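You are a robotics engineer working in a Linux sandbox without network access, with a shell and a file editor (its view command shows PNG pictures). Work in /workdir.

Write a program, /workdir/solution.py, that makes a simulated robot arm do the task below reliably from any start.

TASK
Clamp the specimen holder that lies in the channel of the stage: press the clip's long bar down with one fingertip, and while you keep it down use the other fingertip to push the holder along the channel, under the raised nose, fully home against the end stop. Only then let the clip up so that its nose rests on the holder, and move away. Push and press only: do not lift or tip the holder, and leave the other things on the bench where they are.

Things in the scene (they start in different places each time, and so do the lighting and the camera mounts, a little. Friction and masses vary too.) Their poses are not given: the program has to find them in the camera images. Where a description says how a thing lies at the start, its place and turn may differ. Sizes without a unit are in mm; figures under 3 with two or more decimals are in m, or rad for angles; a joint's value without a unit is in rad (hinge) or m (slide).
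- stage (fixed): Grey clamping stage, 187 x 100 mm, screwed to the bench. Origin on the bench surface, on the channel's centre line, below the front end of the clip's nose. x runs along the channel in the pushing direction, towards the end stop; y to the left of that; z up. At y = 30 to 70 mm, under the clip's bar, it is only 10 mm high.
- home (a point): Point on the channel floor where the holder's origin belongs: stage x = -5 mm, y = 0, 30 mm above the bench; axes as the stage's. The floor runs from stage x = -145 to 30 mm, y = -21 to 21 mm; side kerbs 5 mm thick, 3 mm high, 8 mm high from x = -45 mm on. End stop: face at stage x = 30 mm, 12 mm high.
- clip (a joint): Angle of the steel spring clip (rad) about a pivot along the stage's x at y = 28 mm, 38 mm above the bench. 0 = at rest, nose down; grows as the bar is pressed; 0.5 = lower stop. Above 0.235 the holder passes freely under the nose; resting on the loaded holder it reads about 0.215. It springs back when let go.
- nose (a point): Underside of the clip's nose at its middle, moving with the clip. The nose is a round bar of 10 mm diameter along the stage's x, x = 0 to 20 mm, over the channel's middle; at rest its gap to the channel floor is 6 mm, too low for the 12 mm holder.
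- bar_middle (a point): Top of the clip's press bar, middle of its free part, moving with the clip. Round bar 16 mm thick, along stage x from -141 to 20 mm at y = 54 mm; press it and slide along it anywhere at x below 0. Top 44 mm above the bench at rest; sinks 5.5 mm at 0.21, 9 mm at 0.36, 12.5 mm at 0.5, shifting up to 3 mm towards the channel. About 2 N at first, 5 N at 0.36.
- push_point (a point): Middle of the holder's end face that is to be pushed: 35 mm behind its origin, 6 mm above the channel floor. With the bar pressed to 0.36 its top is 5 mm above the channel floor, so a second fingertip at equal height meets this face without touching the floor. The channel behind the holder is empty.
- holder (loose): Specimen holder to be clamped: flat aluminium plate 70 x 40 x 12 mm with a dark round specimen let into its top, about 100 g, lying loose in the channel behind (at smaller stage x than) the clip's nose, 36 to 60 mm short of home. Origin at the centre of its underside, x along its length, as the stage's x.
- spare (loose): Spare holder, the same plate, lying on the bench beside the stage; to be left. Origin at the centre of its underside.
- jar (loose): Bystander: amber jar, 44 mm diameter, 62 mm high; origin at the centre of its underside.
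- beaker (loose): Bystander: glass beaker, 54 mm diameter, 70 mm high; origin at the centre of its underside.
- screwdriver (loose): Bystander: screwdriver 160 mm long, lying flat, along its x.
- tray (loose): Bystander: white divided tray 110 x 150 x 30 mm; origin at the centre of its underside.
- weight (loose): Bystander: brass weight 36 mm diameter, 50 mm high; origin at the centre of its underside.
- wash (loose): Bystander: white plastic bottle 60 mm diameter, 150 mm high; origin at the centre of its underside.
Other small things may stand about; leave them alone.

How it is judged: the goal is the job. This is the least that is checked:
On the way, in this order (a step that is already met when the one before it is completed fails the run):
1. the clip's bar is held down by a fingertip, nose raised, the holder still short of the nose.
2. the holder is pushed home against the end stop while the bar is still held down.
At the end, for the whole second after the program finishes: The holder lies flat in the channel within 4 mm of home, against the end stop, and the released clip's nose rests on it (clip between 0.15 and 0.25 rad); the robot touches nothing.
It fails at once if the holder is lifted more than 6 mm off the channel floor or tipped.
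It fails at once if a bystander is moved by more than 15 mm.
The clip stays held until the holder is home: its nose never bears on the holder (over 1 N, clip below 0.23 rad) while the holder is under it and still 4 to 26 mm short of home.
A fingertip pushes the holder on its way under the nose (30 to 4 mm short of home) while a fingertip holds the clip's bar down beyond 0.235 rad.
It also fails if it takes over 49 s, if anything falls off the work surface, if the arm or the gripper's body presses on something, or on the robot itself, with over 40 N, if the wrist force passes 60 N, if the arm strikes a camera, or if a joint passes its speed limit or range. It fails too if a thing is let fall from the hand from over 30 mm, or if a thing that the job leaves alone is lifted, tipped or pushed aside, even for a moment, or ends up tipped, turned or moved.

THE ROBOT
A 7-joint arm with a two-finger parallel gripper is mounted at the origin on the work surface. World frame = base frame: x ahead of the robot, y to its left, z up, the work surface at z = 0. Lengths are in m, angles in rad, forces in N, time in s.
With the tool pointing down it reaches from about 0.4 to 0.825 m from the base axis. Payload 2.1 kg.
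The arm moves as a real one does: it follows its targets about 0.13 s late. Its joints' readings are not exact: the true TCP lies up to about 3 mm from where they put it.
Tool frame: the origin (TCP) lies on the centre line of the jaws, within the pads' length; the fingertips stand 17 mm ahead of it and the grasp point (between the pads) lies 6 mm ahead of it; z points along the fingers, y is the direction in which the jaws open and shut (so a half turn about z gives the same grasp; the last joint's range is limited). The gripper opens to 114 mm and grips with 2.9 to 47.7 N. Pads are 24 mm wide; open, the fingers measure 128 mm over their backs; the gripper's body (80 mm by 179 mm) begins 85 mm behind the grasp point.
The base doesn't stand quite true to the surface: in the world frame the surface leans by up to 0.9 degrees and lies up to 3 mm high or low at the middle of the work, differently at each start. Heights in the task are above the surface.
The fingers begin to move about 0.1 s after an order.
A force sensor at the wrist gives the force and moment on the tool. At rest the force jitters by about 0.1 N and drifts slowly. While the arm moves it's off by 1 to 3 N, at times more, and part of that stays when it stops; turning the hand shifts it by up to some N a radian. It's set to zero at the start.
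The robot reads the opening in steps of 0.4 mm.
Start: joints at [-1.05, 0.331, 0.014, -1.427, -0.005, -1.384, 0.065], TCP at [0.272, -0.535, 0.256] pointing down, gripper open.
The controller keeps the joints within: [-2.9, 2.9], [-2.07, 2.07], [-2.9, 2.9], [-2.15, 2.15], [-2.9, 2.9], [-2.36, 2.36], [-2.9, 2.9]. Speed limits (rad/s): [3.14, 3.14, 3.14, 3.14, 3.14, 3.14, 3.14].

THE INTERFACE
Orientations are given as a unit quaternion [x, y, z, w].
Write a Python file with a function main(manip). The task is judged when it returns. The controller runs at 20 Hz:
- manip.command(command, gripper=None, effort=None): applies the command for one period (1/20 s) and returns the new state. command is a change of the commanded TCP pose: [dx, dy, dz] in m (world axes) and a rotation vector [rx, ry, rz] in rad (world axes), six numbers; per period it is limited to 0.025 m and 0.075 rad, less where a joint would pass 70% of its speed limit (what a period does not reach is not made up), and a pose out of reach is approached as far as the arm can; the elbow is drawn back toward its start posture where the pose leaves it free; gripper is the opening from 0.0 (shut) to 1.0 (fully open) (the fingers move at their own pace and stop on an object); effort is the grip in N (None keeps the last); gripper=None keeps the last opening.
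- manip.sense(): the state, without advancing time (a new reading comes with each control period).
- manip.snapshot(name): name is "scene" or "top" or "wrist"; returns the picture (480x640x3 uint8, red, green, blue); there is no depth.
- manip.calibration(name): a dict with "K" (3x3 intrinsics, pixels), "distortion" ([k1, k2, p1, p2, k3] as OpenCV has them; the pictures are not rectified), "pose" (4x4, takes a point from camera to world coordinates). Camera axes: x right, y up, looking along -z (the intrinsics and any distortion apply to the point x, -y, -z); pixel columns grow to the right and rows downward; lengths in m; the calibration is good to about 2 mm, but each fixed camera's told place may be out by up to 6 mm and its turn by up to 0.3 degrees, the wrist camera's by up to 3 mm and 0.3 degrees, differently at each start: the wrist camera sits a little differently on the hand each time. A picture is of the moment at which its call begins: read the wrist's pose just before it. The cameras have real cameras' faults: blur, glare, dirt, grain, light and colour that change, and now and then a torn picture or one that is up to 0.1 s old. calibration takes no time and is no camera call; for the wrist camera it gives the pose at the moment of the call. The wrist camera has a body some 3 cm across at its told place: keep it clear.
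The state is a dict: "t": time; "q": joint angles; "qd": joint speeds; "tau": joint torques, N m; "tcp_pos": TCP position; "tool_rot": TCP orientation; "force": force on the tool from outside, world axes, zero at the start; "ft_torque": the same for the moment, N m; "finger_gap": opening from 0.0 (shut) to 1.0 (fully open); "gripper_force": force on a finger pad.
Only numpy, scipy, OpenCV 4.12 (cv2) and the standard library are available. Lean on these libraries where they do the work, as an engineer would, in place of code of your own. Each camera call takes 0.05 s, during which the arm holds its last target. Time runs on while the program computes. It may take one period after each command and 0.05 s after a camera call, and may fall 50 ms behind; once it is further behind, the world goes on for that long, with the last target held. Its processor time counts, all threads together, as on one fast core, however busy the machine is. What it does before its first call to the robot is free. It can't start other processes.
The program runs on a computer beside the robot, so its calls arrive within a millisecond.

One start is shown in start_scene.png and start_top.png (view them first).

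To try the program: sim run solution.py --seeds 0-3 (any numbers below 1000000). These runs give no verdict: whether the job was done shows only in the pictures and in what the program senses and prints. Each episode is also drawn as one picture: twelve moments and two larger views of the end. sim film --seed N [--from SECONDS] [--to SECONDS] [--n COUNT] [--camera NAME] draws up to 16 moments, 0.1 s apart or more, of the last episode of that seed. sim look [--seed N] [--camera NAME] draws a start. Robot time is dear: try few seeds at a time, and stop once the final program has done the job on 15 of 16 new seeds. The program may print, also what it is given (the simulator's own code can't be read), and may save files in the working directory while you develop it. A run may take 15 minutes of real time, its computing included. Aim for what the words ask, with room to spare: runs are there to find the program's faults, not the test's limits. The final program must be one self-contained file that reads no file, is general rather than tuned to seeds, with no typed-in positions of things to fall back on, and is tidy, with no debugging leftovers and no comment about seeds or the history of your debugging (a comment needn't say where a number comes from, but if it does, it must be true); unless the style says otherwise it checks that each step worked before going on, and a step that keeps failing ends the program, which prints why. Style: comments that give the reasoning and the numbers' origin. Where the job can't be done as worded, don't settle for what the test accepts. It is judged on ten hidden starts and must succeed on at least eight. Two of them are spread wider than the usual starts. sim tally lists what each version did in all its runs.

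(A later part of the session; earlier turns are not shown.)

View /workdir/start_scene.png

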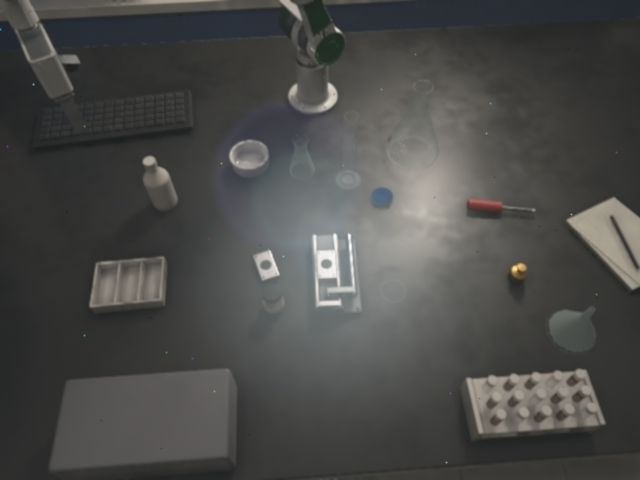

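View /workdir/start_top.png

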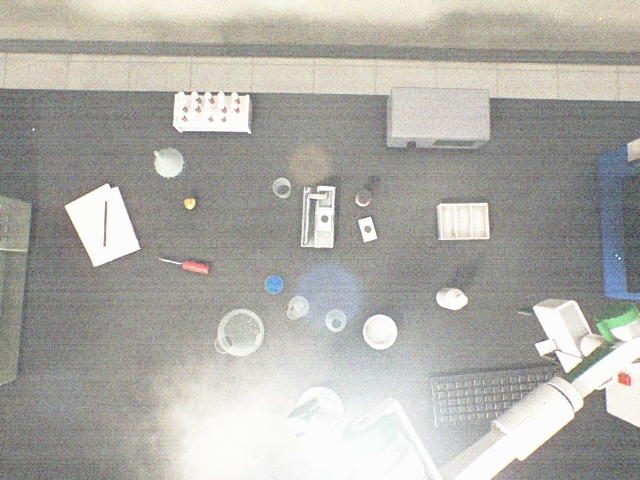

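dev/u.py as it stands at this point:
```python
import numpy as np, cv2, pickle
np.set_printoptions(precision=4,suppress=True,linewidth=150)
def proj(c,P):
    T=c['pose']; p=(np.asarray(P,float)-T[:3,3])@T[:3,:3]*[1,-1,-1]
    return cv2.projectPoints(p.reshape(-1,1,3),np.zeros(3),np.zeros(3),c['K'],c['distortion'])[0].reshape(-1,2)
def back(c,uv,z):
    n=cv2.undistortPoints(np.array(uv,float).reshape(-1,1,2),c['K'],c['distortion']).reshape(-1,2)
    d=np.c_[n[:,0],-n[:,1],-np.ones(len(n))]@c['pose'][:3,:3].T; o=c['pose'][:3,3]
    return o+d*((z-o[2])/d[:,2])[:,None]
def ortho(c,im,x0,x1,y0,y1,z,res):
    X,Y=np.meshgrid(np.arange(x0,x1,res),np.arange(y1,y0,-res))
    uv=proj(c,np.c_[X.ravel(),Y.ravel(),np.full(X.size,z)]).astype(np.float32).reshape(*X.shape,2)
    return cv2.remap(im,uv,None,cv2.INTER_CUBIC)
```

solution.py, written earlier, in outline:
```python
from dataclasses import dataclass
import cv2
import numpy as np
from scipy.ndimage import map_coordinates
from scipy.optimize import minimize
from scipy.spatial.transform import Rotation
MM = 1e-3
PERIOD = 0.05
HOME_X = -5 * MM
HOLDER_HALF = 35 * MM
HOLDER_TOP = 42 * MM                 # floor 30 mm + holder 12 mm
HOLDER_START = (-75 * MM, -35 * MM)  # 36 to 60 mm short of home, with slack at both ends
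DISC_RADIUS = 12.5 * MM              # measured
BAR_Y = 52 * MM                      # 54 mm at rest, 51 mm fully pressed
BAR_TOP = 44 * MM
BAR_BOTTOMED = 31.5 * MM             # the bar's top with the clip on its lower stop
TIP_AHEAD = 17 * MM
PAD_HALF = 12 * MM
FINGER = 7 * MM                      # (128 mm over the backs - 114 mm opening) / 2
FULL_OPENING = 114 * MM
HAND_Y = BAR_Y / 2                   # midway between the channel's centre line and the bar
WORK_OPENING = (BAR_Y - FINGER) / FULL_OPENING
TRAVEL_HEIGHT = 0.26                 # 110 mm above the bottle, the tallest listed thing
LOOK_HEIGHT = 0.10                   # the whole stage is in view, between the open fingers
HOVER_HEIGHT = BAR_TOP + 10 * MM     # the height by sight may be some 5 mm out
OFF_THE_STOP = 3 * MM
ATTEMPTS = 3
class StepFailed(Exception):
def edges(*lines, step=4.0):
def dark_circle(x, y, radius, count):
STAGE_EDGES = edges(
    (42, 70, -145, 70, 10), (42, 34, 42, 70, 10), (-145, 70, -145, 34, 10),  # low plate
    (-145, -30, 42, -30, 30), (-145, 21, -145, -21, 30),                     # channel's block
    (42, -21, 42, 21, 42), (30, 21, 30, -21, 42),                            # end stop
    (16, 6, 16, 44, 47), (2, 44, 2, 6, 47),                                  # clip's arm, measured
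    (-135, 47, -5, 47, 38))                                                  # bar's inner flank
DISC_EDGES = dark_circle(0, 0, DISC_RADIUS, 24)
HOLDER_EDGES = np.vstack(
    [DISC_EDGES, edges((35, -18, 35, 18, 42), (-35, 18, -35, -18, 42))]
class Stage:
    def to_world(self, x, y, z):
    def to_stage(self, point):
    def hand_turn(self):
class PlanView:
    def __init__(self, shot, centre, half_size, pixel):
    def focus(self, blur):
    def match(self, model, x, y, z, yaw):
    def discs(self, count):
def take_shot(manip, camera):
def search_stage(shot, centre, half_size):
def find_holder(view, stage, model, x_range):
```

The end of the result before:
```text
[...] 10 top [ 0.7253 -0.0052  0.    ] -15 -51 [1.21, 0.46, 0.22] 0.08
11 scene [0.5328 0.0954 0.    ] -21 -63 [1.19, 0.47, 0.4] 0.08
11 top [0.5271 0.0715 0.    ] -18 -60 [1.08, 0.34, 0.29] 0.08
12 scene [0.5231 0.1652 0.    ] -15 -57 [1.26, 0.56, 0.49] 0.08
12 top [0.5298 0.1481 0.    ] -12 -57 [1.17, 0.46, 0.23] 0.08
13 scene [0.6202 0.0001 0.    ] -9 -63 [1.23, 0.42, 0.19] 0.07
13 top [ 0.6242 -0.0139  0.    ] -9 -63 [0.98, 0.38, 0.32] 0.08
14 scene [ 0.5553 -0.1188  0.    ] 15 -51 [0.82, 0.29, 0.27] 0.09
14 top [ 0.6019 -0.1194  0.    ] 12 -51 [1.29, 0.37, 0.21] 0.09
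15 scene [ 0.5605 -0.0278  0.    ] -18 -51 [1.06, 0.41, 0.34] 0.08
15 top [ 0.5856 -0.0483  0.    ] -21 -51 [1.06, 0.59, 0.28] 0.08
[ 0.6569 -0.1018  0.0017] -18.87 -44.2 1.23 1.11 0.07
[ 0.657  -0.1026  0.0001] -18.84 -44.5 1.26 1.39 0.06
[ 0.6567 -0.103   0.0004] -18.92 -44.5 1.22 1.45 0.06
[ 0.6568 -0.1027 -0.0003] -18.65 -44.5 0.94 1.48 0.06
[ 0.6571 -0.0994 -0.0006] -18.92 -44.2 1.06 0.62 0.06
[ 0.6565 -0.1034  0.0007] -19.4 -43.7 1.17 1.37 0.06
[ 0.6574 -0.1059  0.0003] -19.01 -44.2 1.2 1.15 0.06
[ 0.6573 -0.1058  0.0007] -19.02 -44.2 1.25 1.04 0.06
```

```bash
cd /workdir; cat >> solution.py <<'E'


# ---------------------------------------------------------------------------------- motion

class Arm:
    """Fingertip moves in world coordinates, on top of the controller's relative commands."""

    def __init__(self, manip):
        self.manip = manip
        self.settle()

    def step(self, shift=(0, 0, 0), turn=(0, 0, 0)):
        self.target = self.target + shift
        return self.manip.command(np.r_[shift, turn])

    def settle(self):
        """Wait out the 0.13 s lag, then average the readings of pose and force at rest."""
        states = [self.manip.command(np.zeros(6)) for _ in range(10)][5:]
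        self.turn = Rotation.from_quat([s["tool_rot"] for s in states]).mean()
        self.target = np.mean([s["tcp_pos"] for s in states], axis=0)
        self.tips = self.target + self.turn.apply([0, 0, TIP_AHEAD])
        self.force = np.mean([s["force"] for s in states], axis=0)

    def glide(self, shift, speed, turn=(0, 0, 0)):
        """A straight move with a smooth start and stop, at a mean speed (0.6 rad/s in turning)."""
        duration = max(np.linalg.norm(shift) / speed, np.linalg.norm(turn) / 0.6, 0.25)
        progress = (1 - np.cos(np.linspace(0, np.pi, int(duration / PERIOD) + 2))) / 2
        for share in np.diff(progress):
            self.step(share * np.asarray(shift), share * np.asarray(turn))

    def move(self, tips, turn, speed):
        """Bring the point between the fingertips to a pose, and check that it got there."""
        for _ in range(ATTEMPTS):
            goal = tips - turn.apply([0, 0, TIP_AHEAD])
            self.glide(goal - self.target, speed, (turn * self.turn.inv()).as_rotvec())
            self.settle()
            miss = np.linalg.norm(self.tips - tips)
            if miss < 1.5 * MM and (turn * self.turn.inv()).magnitude() < 0.01:
                return
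        raise StepFailed(f"the hand stays {miss / MM:.0f} mm off a pose it has to reach")

    def rise(self, height, speed):
        self.glide([0, 0, max(0, height - self.tips[2])], speed)
        self.settle()

    def set_opening(self, opening):
        for _ in range(40):
            state = self.manip.command(np.zeros(6), opening, 40.0)  # firm against side loads
            if abs(state["finger_gap"] - opening) * FULL_OPENING < 1 * MM:
                return
        raise StepFailed("the fingers do not reach their opening")

    def advance(self, direction, distance, speed, zero, limit):
        """Move on until the resisting force, counted from zero, passes the limit; True if so."""
        for _ in range(round(distance / (speed * PERIOD))):
            state = self.step(direction * speed * PERIOD)
            if (zero - state["force"]) @ direction > limit:
                return True
        return False


# ------------------------------------------------------------------------------------ task

UP = np.array([0.0, 0.0, 1.0])


def look_from_above(arm, stage):
    """Measure the stage with the wrist camera, which sits 73 mm ahead of the fingertips."""
    arm.move(stage.to_world(-0.065, HAND_Y, LOOK_HEIGHT), stage.hand_turn(), 0.15)
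    return refine_stage(take_shot(arm.manip, "wrist"), stage)


def find_stage(arm):
    found = [stage for camera in ("top", "scene")
             for stage in search_stage(take_shot(arm.manip, camera), (0.5, 0), 0.5)]
    guess = max(found, key=lambda stage: stage.match)
    print(guess)
    arm.rise(TRAVEL_HEIGHT, 0.15)
    arm.move(guess.to_world(-0.065, HAND_Y, TRAVEL_HEIGHT), guess.hand_turn(), 0.22)
    stage, h = look_from_above(arm, guess)
    print(stage, h)
    stage, h = look_from_above(arm, stage)
    print(stage, h)
    return stage


def main(manip):
    arm = Arm(manip)
    stage = find_stage(arm)
    ahead = stage.to_world(1, 0, 0) - stage.origin
    arm.set_opening(WORK_OPENING)
    x0 = stage.holder_x - HOLDER_HALF - PAD_HALF - 10 * MM
    arm.move(stage.to_world(x0, HAND_Y, HOVER_HEIGHT), stage.hand_turn(), 0.08)
    take_shot(manip, "wrist")
    zero = arm.force
    r = arm.advance(-UP, 0.028, 0.006, zero, 10)
    arm.settle(); print(r, stage.to_stage(arm.tips), arm.force - zero)
    arm.glide(UP * OFF_THE_STOP, 0.02)
    arm.settle(); print(stage.to_stage(arm.tips), arm.force - zero)
    take_shot(manip, "wrist")
    r = arm.advance(ahead, HOME_X - stage.holder_x + 0.002, 0.02, zero, 15)
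    print(r)
    r = arm.advance(ahead, 0.016, 0.005, zero, 13)
    arm.settle(); print(r, stage.to_stage(arm.tips), arm.force - zero)
    take_shot(manip, "wrist")
    arm.glide(-ahead * 0.004, 0.02)
    arm.settle(); print(r, stage.to_stage(arm.tips), arm.force - zero)
    take_shot(manip, "wrist")
    arm.advance(UP, 0.016, 0.01, zero, 15)
    arm.settle()
    arm.rise(LOOK_HEIGHT, 0.08)
    arm.set_opening(1.0)
    print(look_from_above(arm, stage))
E
cat > dev/log.py <<'E'
import sys, pickle, glob, numpy as np
sys.path.insert(0,'/workdir')
np.set_printoptions(precision=4,suppress=True)
import solution as S
class W:
    def __init__(s,m): s.m=m; s.st=[]; s.im=[]
    def command(s,c,g=None,e=None):
        r=s.m.command(c,g,e); s.st.append(dict(r,cmd=np.array(c))); return r
    def sense(s): return s.m.sense()
    def calibration(s,n): return s.m.calibration(n)
    def snapshot(s,n):
        c=s.m.calibration(n); st=s.m.sense(); i=s.m.snapshot(n); s.im.append((n,c,i,st)); return i
def main(m):
    w=W(m)
    try: S.main(w)
    finally:
        import time
        f='/workdir/dev/run_%d.pkl'%(time.time()*1000%1e9); pickle.dump((w.st,w.im),open(f,'wb')); print(f)
E
sim run dev/log.py --seeds 0-1
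```

```text
seed 0: ran (25.77 s, 0.22 s of it while the program computed)
  peaks (forces smoothed over 0.04 s; joint_speed as a share of its limit): {'wrist_N': 26.14, 'joint_speed': 0.27}
  printed:
    Stage(origin=array([ 0.662 , -0.1081,  0.    ]), yaw=np.float64(-0.3665191429188092), holder_x=np.float64(-0.04499999999999997), match=np.float64(1.2558190436352883))
    Stage(origin=array([ 0.6567, -0.103 ,  0.0001]), yaw=np.float64(-0.3294015777357089), holder_x=np.float64(-0.04449999999999997), match=np.float64(1.2563143987475793)) 1.3775103311679242
    Stage(origin=array([ 0.6566, -0.103 ,  0.0001]), yaw=np.float64(-0.32966437717359454), holder_x=np.float64(-0.04424999999999997), match=np.float64(1.2643917542913077)) 1.3792548119790524
    True [-0.1005  0.0249  0.0323] [-0.2764  0.7822 11.5044]
    [-0.1005  0.0249  0.0323] [ 0.4105  0.9315 10.7179]
    True
    True [-0.0961  0.0259  0.032 ] [-11.5299   5.3544  17.9575]
    True [-0.0962  0.0259  0.032 ] [-9.4358  5.1103 17.532 ]
    (Stage(origin=array([ 0.6567, -0.103 ,  0.0001]), yaw=np.float64(-0.33025061795549904), holder_x=np.float64(-0.04424999999999997), match=np.float64(1.275496976163585)), np.float64(1.3917932331787928))
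    /workdir/dev/run_221534825.pkl
seed 1: ran (25.88 s, 0.23 s of it while the program computed)
  peaks (forces smoothed over 0.04 s; joint_speed as a share of its limit): {'wrist_N': 30.51, 'joint_speed': 0.16}
  printed:
    Stage(origin=array([0.6134, 0.0287, 0.    ]), yaw=np.float64(0.3141592653589793), holder_x=np.float64(-0.05399999999999998), match=np.float64(1.4254751344469734))
    Stage(origin=array([ 0.6184,  0.0266, -0.0037]), yaw=np.float64(0.32560597614385833), holder_x=np.float64(-0.05649999999999998), match=np.float64(1.1333552910641858)) 1.36511114545941
    Stage(origin=array([ 0.6184,  0.0265, -0.0036]), yaw=np.float64(0.32468216378048376), holder_x=np.float64(-0.05649999999999998), match=np.float64(1.097307380499636)) 1.346398031331671
    True [-0.1139  0.026   0.0322] [-4.3246  1.7848 12.2707]
    [-0.114   0.026   0.0323] [-1.5641  1.7334 10.0597]
    True
    True [-0.1132  0.026   0.0322] [-18.9987   1.4827  23.676 ]
    True [-0.1132  0.026   0.0322] [-16.8182   1.0168  21.2056]
    (Stage(origin=array([ 0.6184,  0.0265, -0.0037]), yaw=np.float64(0.32518025754918095), holder_x=np.float64(-0.05649999999999998), match=np.float64(1.1036870271094734)), np.float64(1.3629942432367188))
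    /workdir/dev/run_221536229.pkl
seed 0 drawn, picture: /workdir/pics/film_4_0.png
seed 1 drawn, picture: /workdir/pics/film_4_1.png
2 run
```

```bash
cd /workdir/dev; cat > pl.py <<'E'
import sys
from u import *
from scipy.spatial.transform import Rotation as R
st,im=pickle.load(open(sys.argv[1],'rb')); t0,t1=float(sys.argv[2]),float(sys.argv[3]); k=int(sys.argv[4])
cmd=np.cumsum([s['cmd'][:3] for s in st],0); P=np.array([s['tcp_pos'] for s in st]); t=np.array([s['t'] for s in st]);F=np.array([s['force'] for s in st])
cmd+=(P-cmd)[6:10].mean(0)
i0=np.searchsorted(t,t0); r0=R.from_quat(st[i0]['tool_rot']); a=r0.apply([1,0,0]); Rz=R.from_euler('z',-np.arctan2(a[1],a[0]))
np.set_printoptions(precision=1,suppress=True,floatmode='fixed')
for i in range(i0,np.searchsorted(t,t1),k):
    print('%.2f'%t[i],'cmd',Rz.apply(cmd[i]-P[i0])*1e3,'pos',Rz.apply(P[i]-P[i0])*1e3,'F',Rz.apply(F[i]-F[i0]),'rot',Rz.apply((R.from_quat(st[i]['tool_rot'])*r0.inv()).as_rotvec())*1e3,'gap %.1f'%(st[i]['finger_gap']*114))
E
python3 pl.py run_221534825.pkl 11.5 23 2; python3 pl.py run_221536229.pkl 11.5 23 3
```

View /workdir/pics/film_4_0.png

```text
11.53 cmd [ 1.5  4.0 -3.4] pos [0.0 0.0 0.0] F [0.0 0.0 0.0] rot [0.0 0.0 0.0] gap 44.9
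11.62 cmd [ 1.5  4.0 -4.0] pos [-0.1 -0.0  0.0] F [-0.2  0.0  0.3] rot [ 0.0 -0.0  0.0] gap 44.9
11.72 cmd [ 1.5  4.0 -4.6] pos [ 0.3  0.1 -0.0] F [ 0.3 -0.0  0.6] rot [ 0.4 -1.3  0.1] gap 44.9
11.82 cmd [ 1.5  4.0 -5.2] pos [ 0.4  0.1 -0.8] F [ 0.0 -0.0  0.4] rot [ 0.4 -1.1  0.1] gap 44.9
11.93 cmd [ 1.5  4.0 -5.8] pos [ 0.3  0.1 -1.9] F [ 0.7 -0.0  0.4] rot [ 0.2 -0.4  0.1] gap 44.9
12.03 cmd [ 1.5  4.0 -6.4] pos [ 0.1  0.1 -3.0] F [ 0.4 -0.2 -0.0] rot [-0.1  0.4  0.1] gap 44.9
12.12 cmd [ 1.5  4.0 -7.0] pos [-0.0 -0.0 -3.8] F [0.6 0.1 0.3] rot [-0.3  0.9  0.1] gap 44.9
12.22 cmd [ 1.5  4.0 -7.6] pos [-0.1 -0.0 -4.6] F [0.1 0.3 0.4] rot [-0.3  1.1  0.1] gap 44.9
12.32 cmd [ 1.5  4.0 -8.2] pos [-0.1 -0.0 -5.3] F [-0.1  0.5  0.4] rot [-0.4  1.3  0.1] gap 44.9
12.43 cmd [ 1.5  4.0 -8.8] pos [-0.1 -0.0 -5.9] F [-0.2  0.5  0.2] rot [-0.4  1.3  0.1] gap 44.9
12.53 cmd [ 1.5  4.0 -9.4] pos [-0.1 -0.0 -6.5] F [0.1 0.6 0.3] rot [-0.4  1.3  0.1] gap 44.9
12.62 cmd [  1.5   4.0 -10.0] pos [-0.1 -0.0 -7.1] F [0.2 0.4 0.4] rot [-0.4  1.3  0.1] gap 44.9
12.72 cmd [  1.5   4.0 -10.6] pos [-0.1 -0.0 -7.7] F [0.2 0.3 0.5] rot [-0.4  1.3  0.1] gap 44.9
12.82 cmd [  1.5   4.0 -11.2] pos [-0.1 -0.0 -8.3] F [0.3 0.4 0.3] rot [-0.4  1.3  0.1] gap 44.9
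12.93 cmd [  1.5   4.0 -11.8] pos [-0.1 -0.0 -8.9] F [0.4 0.0 0.3] rot [-0.4  1.3  0.1] gap 44.9
13.03 cmd [  1.5   4.0 -12.4] pos [-0.1 -0.0 -9.3] F [ 0.4 -0.0  1.8] rot [-0.4  1.4  0.3] gap 44.9
13.12 cmd [  1.5   4.0 -13.0] pos [-0.1  0.0 -9.6] F [0.1 0.3 2.5] rot [-0.4  1.5  0.5] gap 44.9
13.22 cmd [  1.5   4.0 -13.6] pos [ -0.1   0.1 -10.2] F [0.1 0.1 2.5] rot [-0.2  1.5  1.0] gap 44.9
13.32 cmd [  1.5   4.0 -14.2] pos [ -0.1   0.3 -10.9] F [0.1 0.1 2.6] rot [-0.1  1.4  1.1] gap 44.9
13.43 cmd [  1.5   4.0 -14.8] pos [ -0.1   0.4 -11.6] F [-0.3  0.9  3.2] rot [0.1 1.2 1.7] gap 44.9
13.53 cmd [  1.5   4.0 -15.4] pos [ -0.1   0.4 -12.3] F [-0.5  1.0  3.1] rot [0.1 1.1 2.0] gap 44.9
13.62 cmd [  1.5   4.0 -16.0] pos [ -0.1   0.5 -12.9] F [-0.4  0.8  3.0] rot [0.2 1.1 2.6] gap 44.9
13.72 cmd [  1.5   4.0 -16.6] pos [ -0.1   0.6 -13.5] F [-0.5  1.0  3.3] rot [0.3 0.9 4.1] gap 44.9
13.82 cmd [  1.5   4.0 -17.2] pos [ -0.0   0.6 -14.2] F [-0.4  1.1  3.5] rot [0.4 0.9 4.5] gap 44.9
13.93 cmd [  1.5   4.0 -17.8] pos [ -0.1   0.6 -14.8] F [-0.4  1.2  4.0] rot [0.4 1.0 3.1] gap 44.9
14.03 cmd [  1.5   4.0 -18.4] pos [ -0.1   0.6 -15.4] F [-0.7  1.5  3.9] rot [0.4 1.0 2.3] gap 44.9
14.12 cmd [  1.5   4.0 -19.0] pos [ -0.1   0.6 -16.0] F [-0.6  1.9  4.1] rot [0.3 1.1 1.7] gap 44.9
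14.22 cmd [  1.5   4.0 -19.6] pos [ -0.1   0.5 -16.6] F [-0.7  2.3  3.8] rot [0.2 1.1 1.3] gap 44.9
14.32 cmd [  1.5   4.0 -20.2] pos [  0.0   0.3 -17.2] F [-0.6  2.2  3.8] rot [0.0 0.8 1.1] gap 44.9
14.43 cmd [  1.5   4.0 -20.8] pos [  0.1   0.1 -17.7] F [-0.5  1.5  5.2] rot [-0.2  0.6  0.7] gap 44.9
14.53 cmd [  1.5   4.0 -21.4] pos [  0.2  -0.1 -18.3] F [-0.4  1.5  6.1] rot [-0.4  0.4 -0.4] gap 44.9
14.62 cmd [  1.5   4.0 -22.0] pos [  0.4  -0.4 -18.9] F [0.0 1.1 4.1] rot [-0.6 -0.1 -0.1] gap 44.9
14.72 cmd [  1.5   4.0 -22.6] pos [  0.6  -0.6 -19.4] F [-0.1  0.9  5.2] rot [-0.6 -0.5 -0.8] gap 44.9
14.82 cmd [  1.5   4.0 -23.2] pos [  0.6  -0.6 -20.0] F [-0.2  1.0  5.6] rot [-0.8 -0.4 -0.8] gap 44.9
14.93 cmd [  1.5   4.0 -23.8] pos [  0.6  -0.7 -20.5] F [0.2 0.6 5.5] rot [-0.9 -0.3 -0.9] gap 44.9
15.03 cmd [  1.5   4.0 -24.4] pos [  0.6  -0.8 -21.1] F [-0.2  0.6  5.9] rot [-1.0 -0.3 -0.9] gap 44.9
15.12 cmd [  1.5   4.0 -25.0] pos [  0.6  -0.9 -21.6] F [-0.5  0.7  6.4] rot [-1.1 -0.3 -1.0] gap 44.9
15.22 cmd [  1.5   4.0 -25.6] pos [  0.6  -1.1 -22.1] F [-0.3  0.7  6.8] rot [-1.3 -0.2 -1.1] gap 44.9
15.32 cmd [  1.5   4.0 -26.2] pos [  0.6  -1.1 -22.3] F [-0.4  0.6  8.7] rot [-1.4  0.1 -1.1] gap 44.9
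15.43 cmd [  1.5   4.0 -26.8] pos [  0.6  -1.1 -22.3] F [-0.2  0.7 10.6] rot [-1.4  0.2 -1.0] gap 44.9
15.53 cmd [  1.5   4.0 -26.8] pos [  0.6  -1.1 -22.4] F [-0.5  0.6 11.5] rot [-1.4  0.3 -1.1] gap 44.9
15.62 cmd [  1.5   4.0 -26.8] pos [  0.6  -1.1 -22.4] F [-0.4  0.8 11.6] rot [-1.4  0.2 -1.1] gap 44.9
15.72 cmd [  1.5   4.0 -26.8] pos [  0.6  -1.1 -22.4] F [-0.4  0.6 11.7] rot [-1.5  0.2 -1.1] gap 44.9
15.82 cmd [  1.5   4.0 -26.8] pos [  0.6  -1.1 -22.4] F [-0.4  0.7 11.6] rot [-1.4  0.1 -1.0] gap 44.9
15.93 cmd [  1.5   4.0 -26.8] pos [  0.6  -1.1 -22.4] F [-0.4  0.7 11.6] rot [-1.4  0.1 -1.0] gap 44.9
16.02 cmd [  1.5   4.0 -26.0] pos [  0.6  -1.1 -22.4] F [-0.2  0.6 11.8] rot [-1.4  0.0 -1.0] gap 44.9
16.12 cmd [  1.5   4.0 -24.5] pos [  0.6  -1.1 -22.4] F [-0.2  0.8 11.5] rot [-1.4 -0.0 -1.1] gap 44.9
16.23 cmd [  1.5   4.0 -23.8] pos [  0.6  -1.1 -22.4] F [-0.3  0.8 11.4] rot [-1.4 -0.1 -1.1] gap 44.9
16.32 cmd [  1.5   4.0 -23.8] pos [  0.6  -1.1 -22.4] F [-0.2  0.7 11.3] rot [-1.4 -0.1 -1.2] gap 44.9
16.43 cmd [  1.5   4.0 -23.8] pos [  0.6  -1.2 -22.4] F [-0.0  0.7 11.1] rot [-1.4 -0.1 -1.6] gap 44.9
16.52 cmd [  1.5   4.0 -23.8] pos [  0.5  -1.1 -22.4] F [ 0.2  1.0 11.1] rot [-1.5 -0.1 -2.5] gap 44.9
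16.62 cmd [  1.5   4.0 -23.8] pos [  0.5  -1.1 -22.4] F [ 0.3  1.0 10.9] rot [-1.5 -0.1 -3.0] gap 44.9
16.73 cmd [  1.5   4.0 -23.8] pos [  0.5  -1.1 -22.4] F [ 0.2  1.1 10.7] rot [-1.4 -0.1 -3.3] gap 44.9
16.98 cmd [  3.5   4.0 -23.8] pos [  0.5  -1.1 -22.3] F [0.1 0.8 9.2] rot [-1.5  0.1 -3.7] gap 44.9
17.07 cmd [  5.5   4.0 -23.8] pos [  0.6  -1.1 -22.2] F [0.2 0.6 8.2] rot [-2.1  1.9  0.3] gap 44.9
17.18 cmd [  7.5   4.0 -23.8] pos [  0.7  -1.1 -22.2] F [-0.4  1.0  8.0] rot [-3.4  6.5  0.5] gap 44.9
17.27 cmd [  9.5   4.0 -23.8] pos [  0.9  -1.1 -22.2] F [-2.3  1.1  9.6] rot [-4.3 11.2  1.6] gap 44.9
17.38 cmd [ 11.5   4.0 -23.8] pos [  1.1  -1.1 -22.3] F [-4.9  1.0 11.6] rot [-4.8 15.5  2.6] gap 44.9
17.48 cmd [ 13.5   4.0 -23.8] pos [  1.2  -1.1 -22.4] F [-7.3  1.2 13.7] rot [-5.4 19.9  3.8] gap 44.9
17.57 cmd [ 15.5   4.0 -23.8] pos [  1.4  -1.1 -22.4] F [-10.2   0.8  15.7] rot [-6.1 24.2  5.3] gap 44.9
17.68 cmd [ 17.5   4.0 -23.8] pos [  1.5  -1.0 -22.4] F [-12.7   0.6  18.1] rot [-6.7 28.6  6.7] gap 44.9
17.77 cmd [ 19.5   4.0 -23.8] pos [  1.7  -1.1 -22.5] F [-15.0   0.7  20.4] rot [-7.3 33.1  8.0] gap 44.9
17.88 cmd [ 20.0   4.0 -23.8] pos [  4.3  -0.3 -22.6] F [-13.3   1.4  18.0] rot [-6.1 30.5  7.9] gap 44.9
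17.98 cmd [ 20.0   4.0 -23.8] pos [  5.4  -0.1 -22.7] F [-12.5   1.5  18.3] rot [-5.8 29.7  8.4] gap 44.9
18.07 cmd [ 20.0   4.0 -23.8] pos [  5.4  -0.1 -22.7] F [-12.5   1.6  18.3] rot [-5.8 30.1  8.5] gap 44.9
18.18 cmd [ 20.0   4.0 -23.8] pos [  5.4  -0.1 -22.7] F [-12.4   1.4  18.1] rot [-5.8 30.2  8.4] gap 44.9
18.27 cmd [ 20.0   4.0 -23.8] pos [  5.4  -0.1 -22.7] F [-12.6   1.3  18.1] rot [-5.8 30.1  8.4] gap 44.9
18.38 cmd [ 20.0   4.0 -23.8] pos [  5.4  -0.1 -22.7] F [-12.6   1.4  18.2] rot [-5.8 30.1  8.4] gap 44.9
18.62 cmd [ 19.0   4.0 -23.8] pos [  5.4  -0.1 -22.7] F [-12.5   1.3  17.9] rot [-5.9 30.2  8.4] gap 44.9
18.73 cmd [ 17.0   4.0 -23.8] pos [  5.4  -0.1 -22.7] F [-12.6   1.4  18.1] rot [-5.8 30.2  8.4] gap 44.9
18.82 cmd [ 16.0   4.0 -23.8] pos [  5.3  -0.1 -22.7] F [-11.6   1.9  18.1] rot [-5.5 29.0  7.8] gap 44.9
18.93 cmd [ 16.0   4.0 -23.8] pos [  5.3  -0.1 -22.7] F [-10.6   1.7  17.7] rot [-5.0 27.4  7.1] gap 44.9
19.02 cmd [ 16.0   4.0 -23.8] pos [  5.3  -0.1 -22.7] F [-10.5   1.7  17.5] rot [-4.8 26.9  7.0] gap 44.9
19.12 cmd [ 16.0   4.0 -23.8] pos [  5.3  -0.1 -22.7] F [-10.4   1.7  17.7] rot [-4.8 26.9  6.9] gap 44.9
19.23 cmd [ 16.0   4.0 -23.8] pos [  5.3  -0.1 -22.7] F [-10.4   1.7  17.8] rot [-4.8 26.9  6.9] gap 44.9
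19.32 cmd [ 16.0   4.0 -23.8] pos [  5.3  -0.1 -22.7] F [-10.5   1.9  17.6] rot [-4.8 26.9  6.9] gap 44.9
19.57 cmd [ 16.0   4.0 -22.8] pos [  5.2  -0.1 -22.7] F [-10.3   1.8  16.9] rot [-4.8 26.8  6.8] gap 44.9
19.68 cmd [ 16.0   4.0 -21.8] pos [  5.3  -0.1 -22.6] F [-10.2   1.7  14.5] rot [-4.7 26.5  6.8] gap 44.9
19.77 cmd [ 16.0   4.0 -20.8] pos [  5.2  -0.1 -22.5] F [-9.6  1.9 12.1] rot [-4.6 26.4  6.3] gap 44.9
19.88 cmd [ 16.0   4.0 -19.8] pos [  5.2  -0.1 -22.4] F [-8.6  1.9  9.3] rot [-4.6 26.3  5.7] gap 44.9
19.98 cmd [ 16.0   4.0 -18.8] pos [  5.2  -0.1 -22.2] F [-7.2  2.2  6.8] rot [-4.6 26.3  5.1] gap 44.9
20.07 cmd [ 16.0   4.0 -17.8] pos [  6.1  -0.1 -21.8] F [-4.6  2.6  5.6] rot [-4.4 23.4  3.9] gap 44.9
20.18 cmd [ 16.0   4.0 -16.8] pos [  6.1   0.0 -21.3] F [-3.9  2.9  5.5] rot [-3.9 23.0  3.5] gap 44.9
20.27 cmd [ 16.0   4.0 -15.8] pos [  6.1   0.2 -20.4] F [-4.1  2.9  4.4] rot [-3.3 22.3  2.8] gap 44.9
20.38 cmd [ 16.0   4.0 -14.8] pos [  6.1   0.3 -19.2] F [-4.4  3.1  4.4] rot [-3.0 22.0  3.0] gap 44.9
20.48 cmd [ 16.0   4.0 -13.8] pos [  6.9   0.1 -18.0] F [-3.6  2.6  4.2] rot [-3.2 20.0  2.4] gap 44.9
20.57 cmd [ 16.0   4.0 -12.8] pos [  8.8  -0.3 -16.0] F [-2.9  1.3  3.5] rot [-4.4 15.3  2.9] gap 44.9
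20.68 cmd [ 16.0   4.0 -11.8] pos [ 11.1  -0.8 -13.5] F [-2.0  0.7  2.2] rot [-4.1  9.6  1.9] gap 44.9
20.77 cmd [ 16.0   4.0 -10.8] pos [ 12.9  -1.0 -11.5] F [-2.1 -0.4  2.3] rot [-3.1  5.2  0.6] gap 44.9
20.88 cmd [16.0  4.0 -9.8] pos [14.0 -1.3 -9.7] F [-0.9 -0.4  1.7] rot [-2.6  2.7 -0.3] gap 44.9
20.98 cmd [16.0  4.0 -8.8] pos [16.9 -0.6 -8.3] F [ 1.0 -0.2 -0.2] rot [-0.0 -5.6 -3.2] gap 44.9
21.07 cmd [16.0  4.0 -7.8] pos [16.2 -0.8 -7.0] F [0.6 0.1 0.2] rot [-0.5 -3.5 -2.7] gap 44.9
21.18 cmd [16.0  4.0 -7.8] pos [15.7 -0.8 -6.0] F [0.2 0.0 0.5] rot [-0.5 -2.0 -2.2] gap 44.9
21.27 cmd [16.0  4.0 -7.8] pos [15.3 -0.8 -5.7] F [0.2 0.5 0.5] rot [-0.6 -0.9 -1.9] gap 44.9
21.38 cmd [16.0  4.0 -7.8] pos [15.0 -0.9 -5.6] F [-0.0  0.3  0.6] rot [-0.6 -0.1 -1.7] gap 44.9
21.48 cmd [16.0  4.0 -7.8] pos [14.8 -0.9 -5.6] F [0.0 0.4 0.4] rot [-0.7  0.4 -1.6] gap 44.9
21.57 cmd [16.0  4.0 -7.8] pos [14.7 -0.9 -5.6] F [0.1 0.6 0.2] rot [-0.7  0.6 -1.5] gap 44.9
21.68 cmd [16.0  4.0 -4.9] pos [14.6 -0.9 -5.4] F [ 0.1  0.4 -0.1] rot [-0.7  0.8 -1.5] gap 44.9
21.77 cmd [16.0  4.0  3.2] pos [14.3 -0.9 -2.7] F [ 0.2  1.1 -0.2] rot [-0.9  1.9 -1.5] gap 44.9
21.88 cmd [16.0  4.0 14.6] pos [14.4 -0.9  4.6] F [ 0.4 -0.3  0.3] rot [-0.7  1.8 -1.4] gap 44.9
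21.98 cmd [16.0  4.0 26.6] pos [14.6 -0.8 15.4] F [-0.4 -0.2  0.7] rot [-0.3  1.2 -1.4] gap 44.9
22.07 cmd [16.0  4.0 36.6] pos [14.8 -0.4 27.1] F [ 0.6 -0.5  1.1] rot [ 0.3  0.6 -0.9] gap 44.9
22.18 cmd [16.0  4.0 42.3] pos [14.8 -0.1 37.2] F [ 0.2  0.2 -0.1] rot [ 0.4  0.0 -0.3] gap 44.9
22.27 cmd [16.0  4.0 43.0] pos [14.8 -0.0 43.3] F [-0.1  0.1  0.7] rot [ 0.3 -0.2 -0.0] gap 44.9
22.38 cmd [16.0  4.0 43.0] pos [14.5  0.0 44.9] F [0.2 0.7 0.4] rot [0.0 0.8 0.1] gap 44.9
22.48 cmd [16.0  4.0 43.0] pos [14.2 -0.0 45.0] F [0.4 0.4 0.2] rot [-0.3  1.7  0.1] gap 44.9
22.57 cmd [16.0  4.0 43.0] pos [14.1 -0.0 44.9] F [0.1 0.4 0.3] rot [-0.5  1.8  0.2] gap 44.9
22.68 cmd [16.0  4.0 43.0] pos [14.2 -0.0 45.0] F [0.3 0.1 0.1] rot [-0.5  1.8  0.2] gap 44.9
22.77 cmd [16.0  4.0 43.0] pos [14.3  0.0 45.0] F [0.3 0.2 0.1] rot [-0.4  1.6  0.2] gap 44.9
22.88 cmd [16.0  4.0 43.0] pos [14.3  0.1 45.1] F [0.1 0.7 0.3] rot [-0.4  1.5  0.3] gap 47.9
22.98 cmd [16.0  4.0 43.0] pos [14.4  0.1 45.1] F [0.2 0.6 0.3] rot [-0.4  1.4  0.3] gap 59.7
11.52 cmd [ 2.2  0.1 -0.5] pos [0.0 0.0 0.0] F [0.0 0.0 0.0] rot [0.0 0.0 0.0] gap 44.9
11.82 cmd [ 2.2  0.1 -1.1] pos [-0.0 -0.0  0.1] F [-0.0  0.1 -0.1] rot [-0.1 -0.6 -0.2] gap 44.9
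11.97 cmd [ 2.2  0.1 -2.0] pos [ 0.4 -0.1  0.1] F [ 0.1 -0.3  0.1] rot [-0.5 -2.1 -0.1] gap 44.9
12.12 cmd [ 2.2  0.1 -2.9] pos [ 0.5 -0.2 -1.0] F [ 0.1  0.3 -0.2] rot [-0.4 -1.9 -0.1] gap 44.9
12.27 cmd [ 2.2  0.1 -3.8] pos [ 0.6 -0.2 -2.3] F [ 0.0  0.6 -0.3] rot [-0.3 -1.3 -0.1] gap 44.9
12.42 cmd [ 2.2  0.1 -4.7] pos [ 0.3 -0.1 -3.6] F [-0.4  0.1  0.4] rot [-0.1 -0.4 -0.2] gap 44.9
12.57 cmd [ 2.2  0.1 -5.6] pos [ 0.2 -0.1 -4.6] F [-0.0  0.4  0.4] rot [-0.0 -0.0 -0.2] gap 44.9
12.72 cmd [ 2.2  0.1 -6.5] pos [ 0.1 -0.1 -5.6] F [-0.5  0.4  0.6] rot [-0.0  0.1 -0.2] gap 44.9
12.87 cmd [ 2.2  0.1 -7.4] pos [ 0.1 -0.1 -6.5] F [ 0.0  0.4 -0.1] rot [-0.0  0.1 -0.2] gap 44.9
13.02 cmd [ 2.2  0.1 -8.3] pos [ 0.1 -0.1 -7.4] F [-0.3  0.0  0.1] rot [-0.0  0.2 -0.2] gap 44.9
13.17 cmd [ 2.2  0.1 -9.2] pos [ 0.1 -0.1 -8.2] F [-0.2  0.6  1.5] rot [ 0.0  0.2 -0.1] gap 44.9
13.32 cmd [  2.2   0.1 -10.1] pos [ 0.2  0.0 -8.9] F [-0.1  1.0  1.9] rot [ 0.2 -0.0  3.5] gap 44.9
13.47 cmd [  2.2   0.1 -11.0] pos [ 0.1  0.1 -9.9] F [-0.6  0.7  2.5] rot [0.3 0.1 1.9] gap 44.9
13.62 cmd [  2.2   0.1 -11.9] pos [  0.1   0.3 -10.9] F [-0.7  1.1  2.3] rot [0.4 0.2 1.2] gap 44.9
13.77 cmd [  2.2   0.1 -12.8] pos [  0.1   0.3 -11.8] F [-0.3  1.4  2.5] rot [0.5 0.3 0.6] gap 44.9
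13.92 cmd [  2.2   0.1 -13.7] pos [  0.1   0.4 -12.8] F [-0.9  1.9  2.8] rot [0.6 0.4 0.2] gap 44.9
14.07 cmd [  2.2   0.1 -14.6] pos [  0.0   0.4 -13.7] F [-1.0  1.9  3.3] rot [ 0.6  0.5 -0.2] gap 44.9
14.22 cmd [  2.2   0.1 -15.5] pos [  0.0   0.4 -14.6] F [-0.9  2.1  3.4] rot [ 0.6  0.5 -0.2] gap 44.9
14.37 cmd [  2.2   0.1 -16.4] pos [  0.0   0.4 -15.5] F [-1.4  2.5  3.6] rot [ 0.6  0.5 -0.1] gap 44.9
14.52 cmd [  2.2   0.1 -17.3] pos [  0.0   0.3 -16.4] F [-1.5  3.0  3.6] rot [0.5 0.4 0.1] gap 44.9
14.67 cmd [  2.2   0.1 -18.2] pos [ -0.0   0.2 -17.3] F [-1.2  2.9  4.0] rot [0.4 0.5 0.1] gap 44.9
14.82 cmd [  2.2   0.1 -19.1] pos [ -0.0   0.1 -18.2] F [-1.5  2.8  4.1] rot [ 0.3  0.4 -0.0] gap 44.9
14.97 cmd [  2.2   0.1 -20.0] pos [ -0.0   0.0 -19.0] F [-1.8  2.9  4.6] rot [0.2 0.4 0.0] gap 44.9
15.12 cmd [  2.2   0.1 -20.9] pos [ -0.0  -0.1 -19.9] F [-2.1  2.7  4.8] rot [-0.0  0.4 -0.1] gap 44.9
15.27 cmd [  2.2   0.1 -21.8] pos [ -0.1  -0.3 -20.8] F [-1.9  3.0  4.9] rot [-0.2  0.4 -0.2] gap 44.9
15.42 cmd [  2.2   0.1 -22.7] pos [ -0.1  -0.5 -21.6] F [-1.7  2.2  5.5] rot [-0.5  0.3 -0.3] gap 44.9
15.57 cmd [  2.2   0.1 -23.6] pos [ -0.0  -0.6 -22.0] F [-2.7  2.8  8.9] rot [-0.4  0.4 -0.0] gap 44.9
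15.72 cmd [  2.2   0.1 -23.9] pos [ -0.0  -0.6 -22.1] F [-3.3  3.1 11.8] rot [-0.3  0.5  0.1] gap 44.9
15.87 cmd [  2.2   0.1 -23.9] pos [ -0.0  -0.6 -22.1] F [-3.6  3.0 12.0] rot [-0.4  0.3  0.1] gap 44.9
16.02 cmd [  2.2   0.1 -23.9] pos [ -0.0  -0.6 -22.1] F [-3.4  3.1 12.2] rot [-0.4  0.2  0.1] gap 44.9
16.17 cmd [  2.2   0.1 -23.7] pos [ -0.1  -0.6 -22.1] F [-3.4  3.1 12.3] rot [-0.4  0.2  0.1] gap 44.9
16.32 cmd [  2.2   0.1 -21.7] pos [ -0.0  -0.6 -22.1] F [-3.2  3.2 12.0] rot [-0.5  0.1  0.1] gap 44.9
16.47 cmd [  2.2   0.1 -20.9] pos [ -0.1  -0.6 -22.1] F [-1.5  2.5 10.5] rot [-0.6  0.4 -0.2] gap 44.9
16.62 cmd [  2.2   0.1 -20.9] pos [ -0.1  -0.5 -22.0] F [-0.9  2.4 10.2] rot [-0.7  0.5 -0.3] gap 44.9
16.77 cmd [  2.2   0.1 -20.9] pos [ -0.1  -0.5 -22.0] F [-1.0  2.2 10.0] rot [-0.7  0.4 -0.5] gap 44.9
16.92 cmd [  2.2   0.1 -20.9] pos [ -0.1  -0.5 -22.0] F [-0.8  2.2  9.9] rot [-0.8  0.3 -0.6] gap 44.9
17.22 cmd [  5.2   0.1 -20.9] pos [ -0.1  -0.6 -21.8] F [-1.4  2.3  6.0] rot [-0.6  1.1 -0.5] gap 44.9
17.37 cmd [  8.2   0.1 -20.9] pos [  0.1  -0.6 -22.0] F [-3.7  2.3  7.6] rot [0.3 5.9 0.2] gap 44.9
17.52 cmd [ 11.2   0.1 -20.9] pos [  0.3  -0.6 -22.1] F [-6.6  3.3 11.3] rot [ 1.5 12.0  0.2] gap 44.9
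17.67 cmd [ 14.2   0.1 -20.9] pos [  0.4  -0.6 -22.2] F [-10.4   4.5  15.3] rot [ 2.7 18.4 -0.4] gap 44.9
17.82 cmd [ 17.2   0.1 -20.9] pos [  0.6  -0.6 -22.2] F [-13.6   5.9  18.9] rot [ 3.7 24.8 -1.1] gap 44.9
17.97 cmd [ 19.5   0.1 -20.9] pos [  0.9  -0.6 -22.2] F [-16.4   7.6  22.5] rot [ 5.1 30.5 -6.4] gap 44.9
18.12 cmd [ 19.5   0.1 -20.9] pos [  1.0  -0.7 -22.2] F [-17.3   7.7  24.0] rot [ 5.5 33.1 -8.0] gap 44.9
18.27 cmd [ 19.5   0.1 -20.9] pos [  1.3  -0.6 -22.2] F [-17.4   7.6  23.4] rot [  5.4  32.8 -17.0] gap 44.9
18.42 cmd [ 19.5   0.1 -20.9] pos [  1.3  -0.6 -22.2] F [-17.7   7.6  23.5] rot [  5.4  32.8 -17.0] gap 44.9
18.72 cmd [ 18.5   0.1 -20.9] pos [  1.2  -0.6 -22.2] F [-17.5   7.7  23.5] rot [  5.3  32.9 -17.0] gap 44.9
18.87 cmd [ 15.7   0.1 -20.9] pos [  1.2  -0.6 -22.2] F [-17.4   7.3  22.6] rot [  5.3  32.8 -16.9] gap 44.9
19.02 cmd [ 15.5   0.1 -20.9] pos [  1.2  -0.6 -22.2] F [-15.7   6.6  21.0] rot [  4.9  30.6 -16.2] gap 44.9
19.17 cmd [ 15.5   0.1 -20.9] pos [  1.2  -0.6 -22.2] F [-15.6   6.5  21.1] rot [  4.8  30.2 -16.1] gap 44.9
19.32 cmd [ 15.5   0.1 -20.9] pos [  1.2  -0.6 -22.2] F [-15.5   6.5  21.1] rot [  4.8  30.2 -16.0] gap 44.9
19.62 cmd [ 15.5   0.1 -20.4] pos [  1.2  -0.6 -22.2] F [-15.6   6.6  21.1] rot [  4.8  30.2 -16.0] gap 44.9
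19.77 cmd [ 15.5   0.1 -18.9] pos [  1.2  -0.6 -22.1] F [-15.4   5.9  16.6] rot [  4.8  29.7 -15.8] gap 44.9
19.92 cmd [ 15.5   0.1 -17.4] pos [  2.8  -0.8 -22.0] F [-10.7   3.6   9.3] rot [ 3.7 25.0 -2.6] gap 44.9
20.07 cmd [ 15.5   0.1 -15.9] pos [  5.1  -0.7 -21.8] F [-6.6  2.9  5.1] rot [ 2.4 18.5 -1.1] gap 44.9
20.22 cmd [ 15.5   0.1 -14.4] pos [  5.4  -0.5 -20.9] F [-4.5  3.4  4.6] rot [ 2.4 17.3 -0.7] gap 44.9
20.37 cmd [ 15.5   0.1 -12.9] pos [  5.4  -0.2 -19.5] F [-5.0  2.9  3.9] rot [ 2.8 17.6 -0.7] gap 44.9
20.52 cmd [ 15.5   0.1 -11.4] pos [  5.4  -0.0 -18.1] F [-4.8  3.1  3.8] rot [ 3.0 17.7 -0.4] gap 44.9
20.67 cmd [15.5  0.1 -9.9] pos [  6.3  -0.1 -16.5] F [-4.1  2.5  3.5] rot [ 2.5 15.7 -0.5] gap 44.9
20.82 cmd [15.5  0.1 -8.4] pos [  9.8  -1.1 -12.8] F [-2.9  1.3  2.1] rot [ 0.2  7.5 -1.9] gap 44.9
20.97 cmd [15.5  0.1 -6.9] pos [12.3 -2.0 -9.1] F [-1.8  0.4  1.4] rot [-1.6  1.6 -2.4] gap 44.9
21.12 cmd [15.5  0.1 -5.4] pos [15.4 -2.6 -6.7] F [-0.0  0.5 -0.3] rot [-3.0 -7.2 -7.4] gap 44.9
21.27 cmd [15.5  0.1 -4.9] pos [14.1 -1.2 -5.1] F [ 0.2  0.8 -0.6] rot [-1.3 -2.3 -3.5] gap 44.9
21.42 cmd [15.5  0.1 -4.9] pos [12.8  0.1 -4.7] F [0.0 0.4 0.1] rot [ 0.1  2.1 -0.9] gap 44.9
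21.57 cmd [15.5  0.1 -4.9] pos [13.1  0.5 -4.7] F [-0.2  0.2 -0.0] rot [0.1 1.5 0.4] gap 44.9
21.72 cmd [15.5  0.1 -4.3] pos [13.2  0.5 -4.7] F [-0.1  0.2  0.1] rot [0.0 1.0 0.7] gap 44.9
21.87 cmd [15.5  0.1  5.2] pos [13.3  0.6 -2.0] F [-0.6 -0.2  0.1] rot [0.4 0.7 0.7] gap 44.9
22.02 cmd [15.5  0.1 22.0] pos [13.5  0.7  9.5] F [-0.6  0.5 -0.8] rot [1.0 0.3 1.0] gap 44.9
22.17 cmd [15.5  0.1 38.9] pos [13.9  0.6 26.6] F [ 0.7  1.0 -0.4] rot [ 0.8 -0.7  1.1] gap 44.9
22.32 cmd [15.5  0.1 48.3] pos [13.9  0.3 41.8] F [ 0.1 -0.8  0.0] rot [ 0.2 -1.3  0.7] gap 44.9
22.47 cmd [15.5  0.1 49.0] pos [13.7  0.0 48.5] F [-0.1  0.1  0.3] rot [ 0.1 -0.9  0.1] gap 44.9
22.62 cmd [15.5  0.1 49.0] pos [13.2  0.0 49.0] F [-0.0  0.5  0.0] rot [ 0.3  0.4 -0.1] gap 44.9
22.77 cmd [15.5  0.1 49.0] pos [13.2 -0.0 49.1] F [-0.1  0.5  0.0] rot [ 0.2  0.6 -0.1] gap 44.9
22.92 cmd [15.5  0.1 49.0] pos [13.3 -0.0 49.2] F [ 0.0  0.5 -0.1] rot [ 0.1  0.4 -0.1] gap 44.9
```

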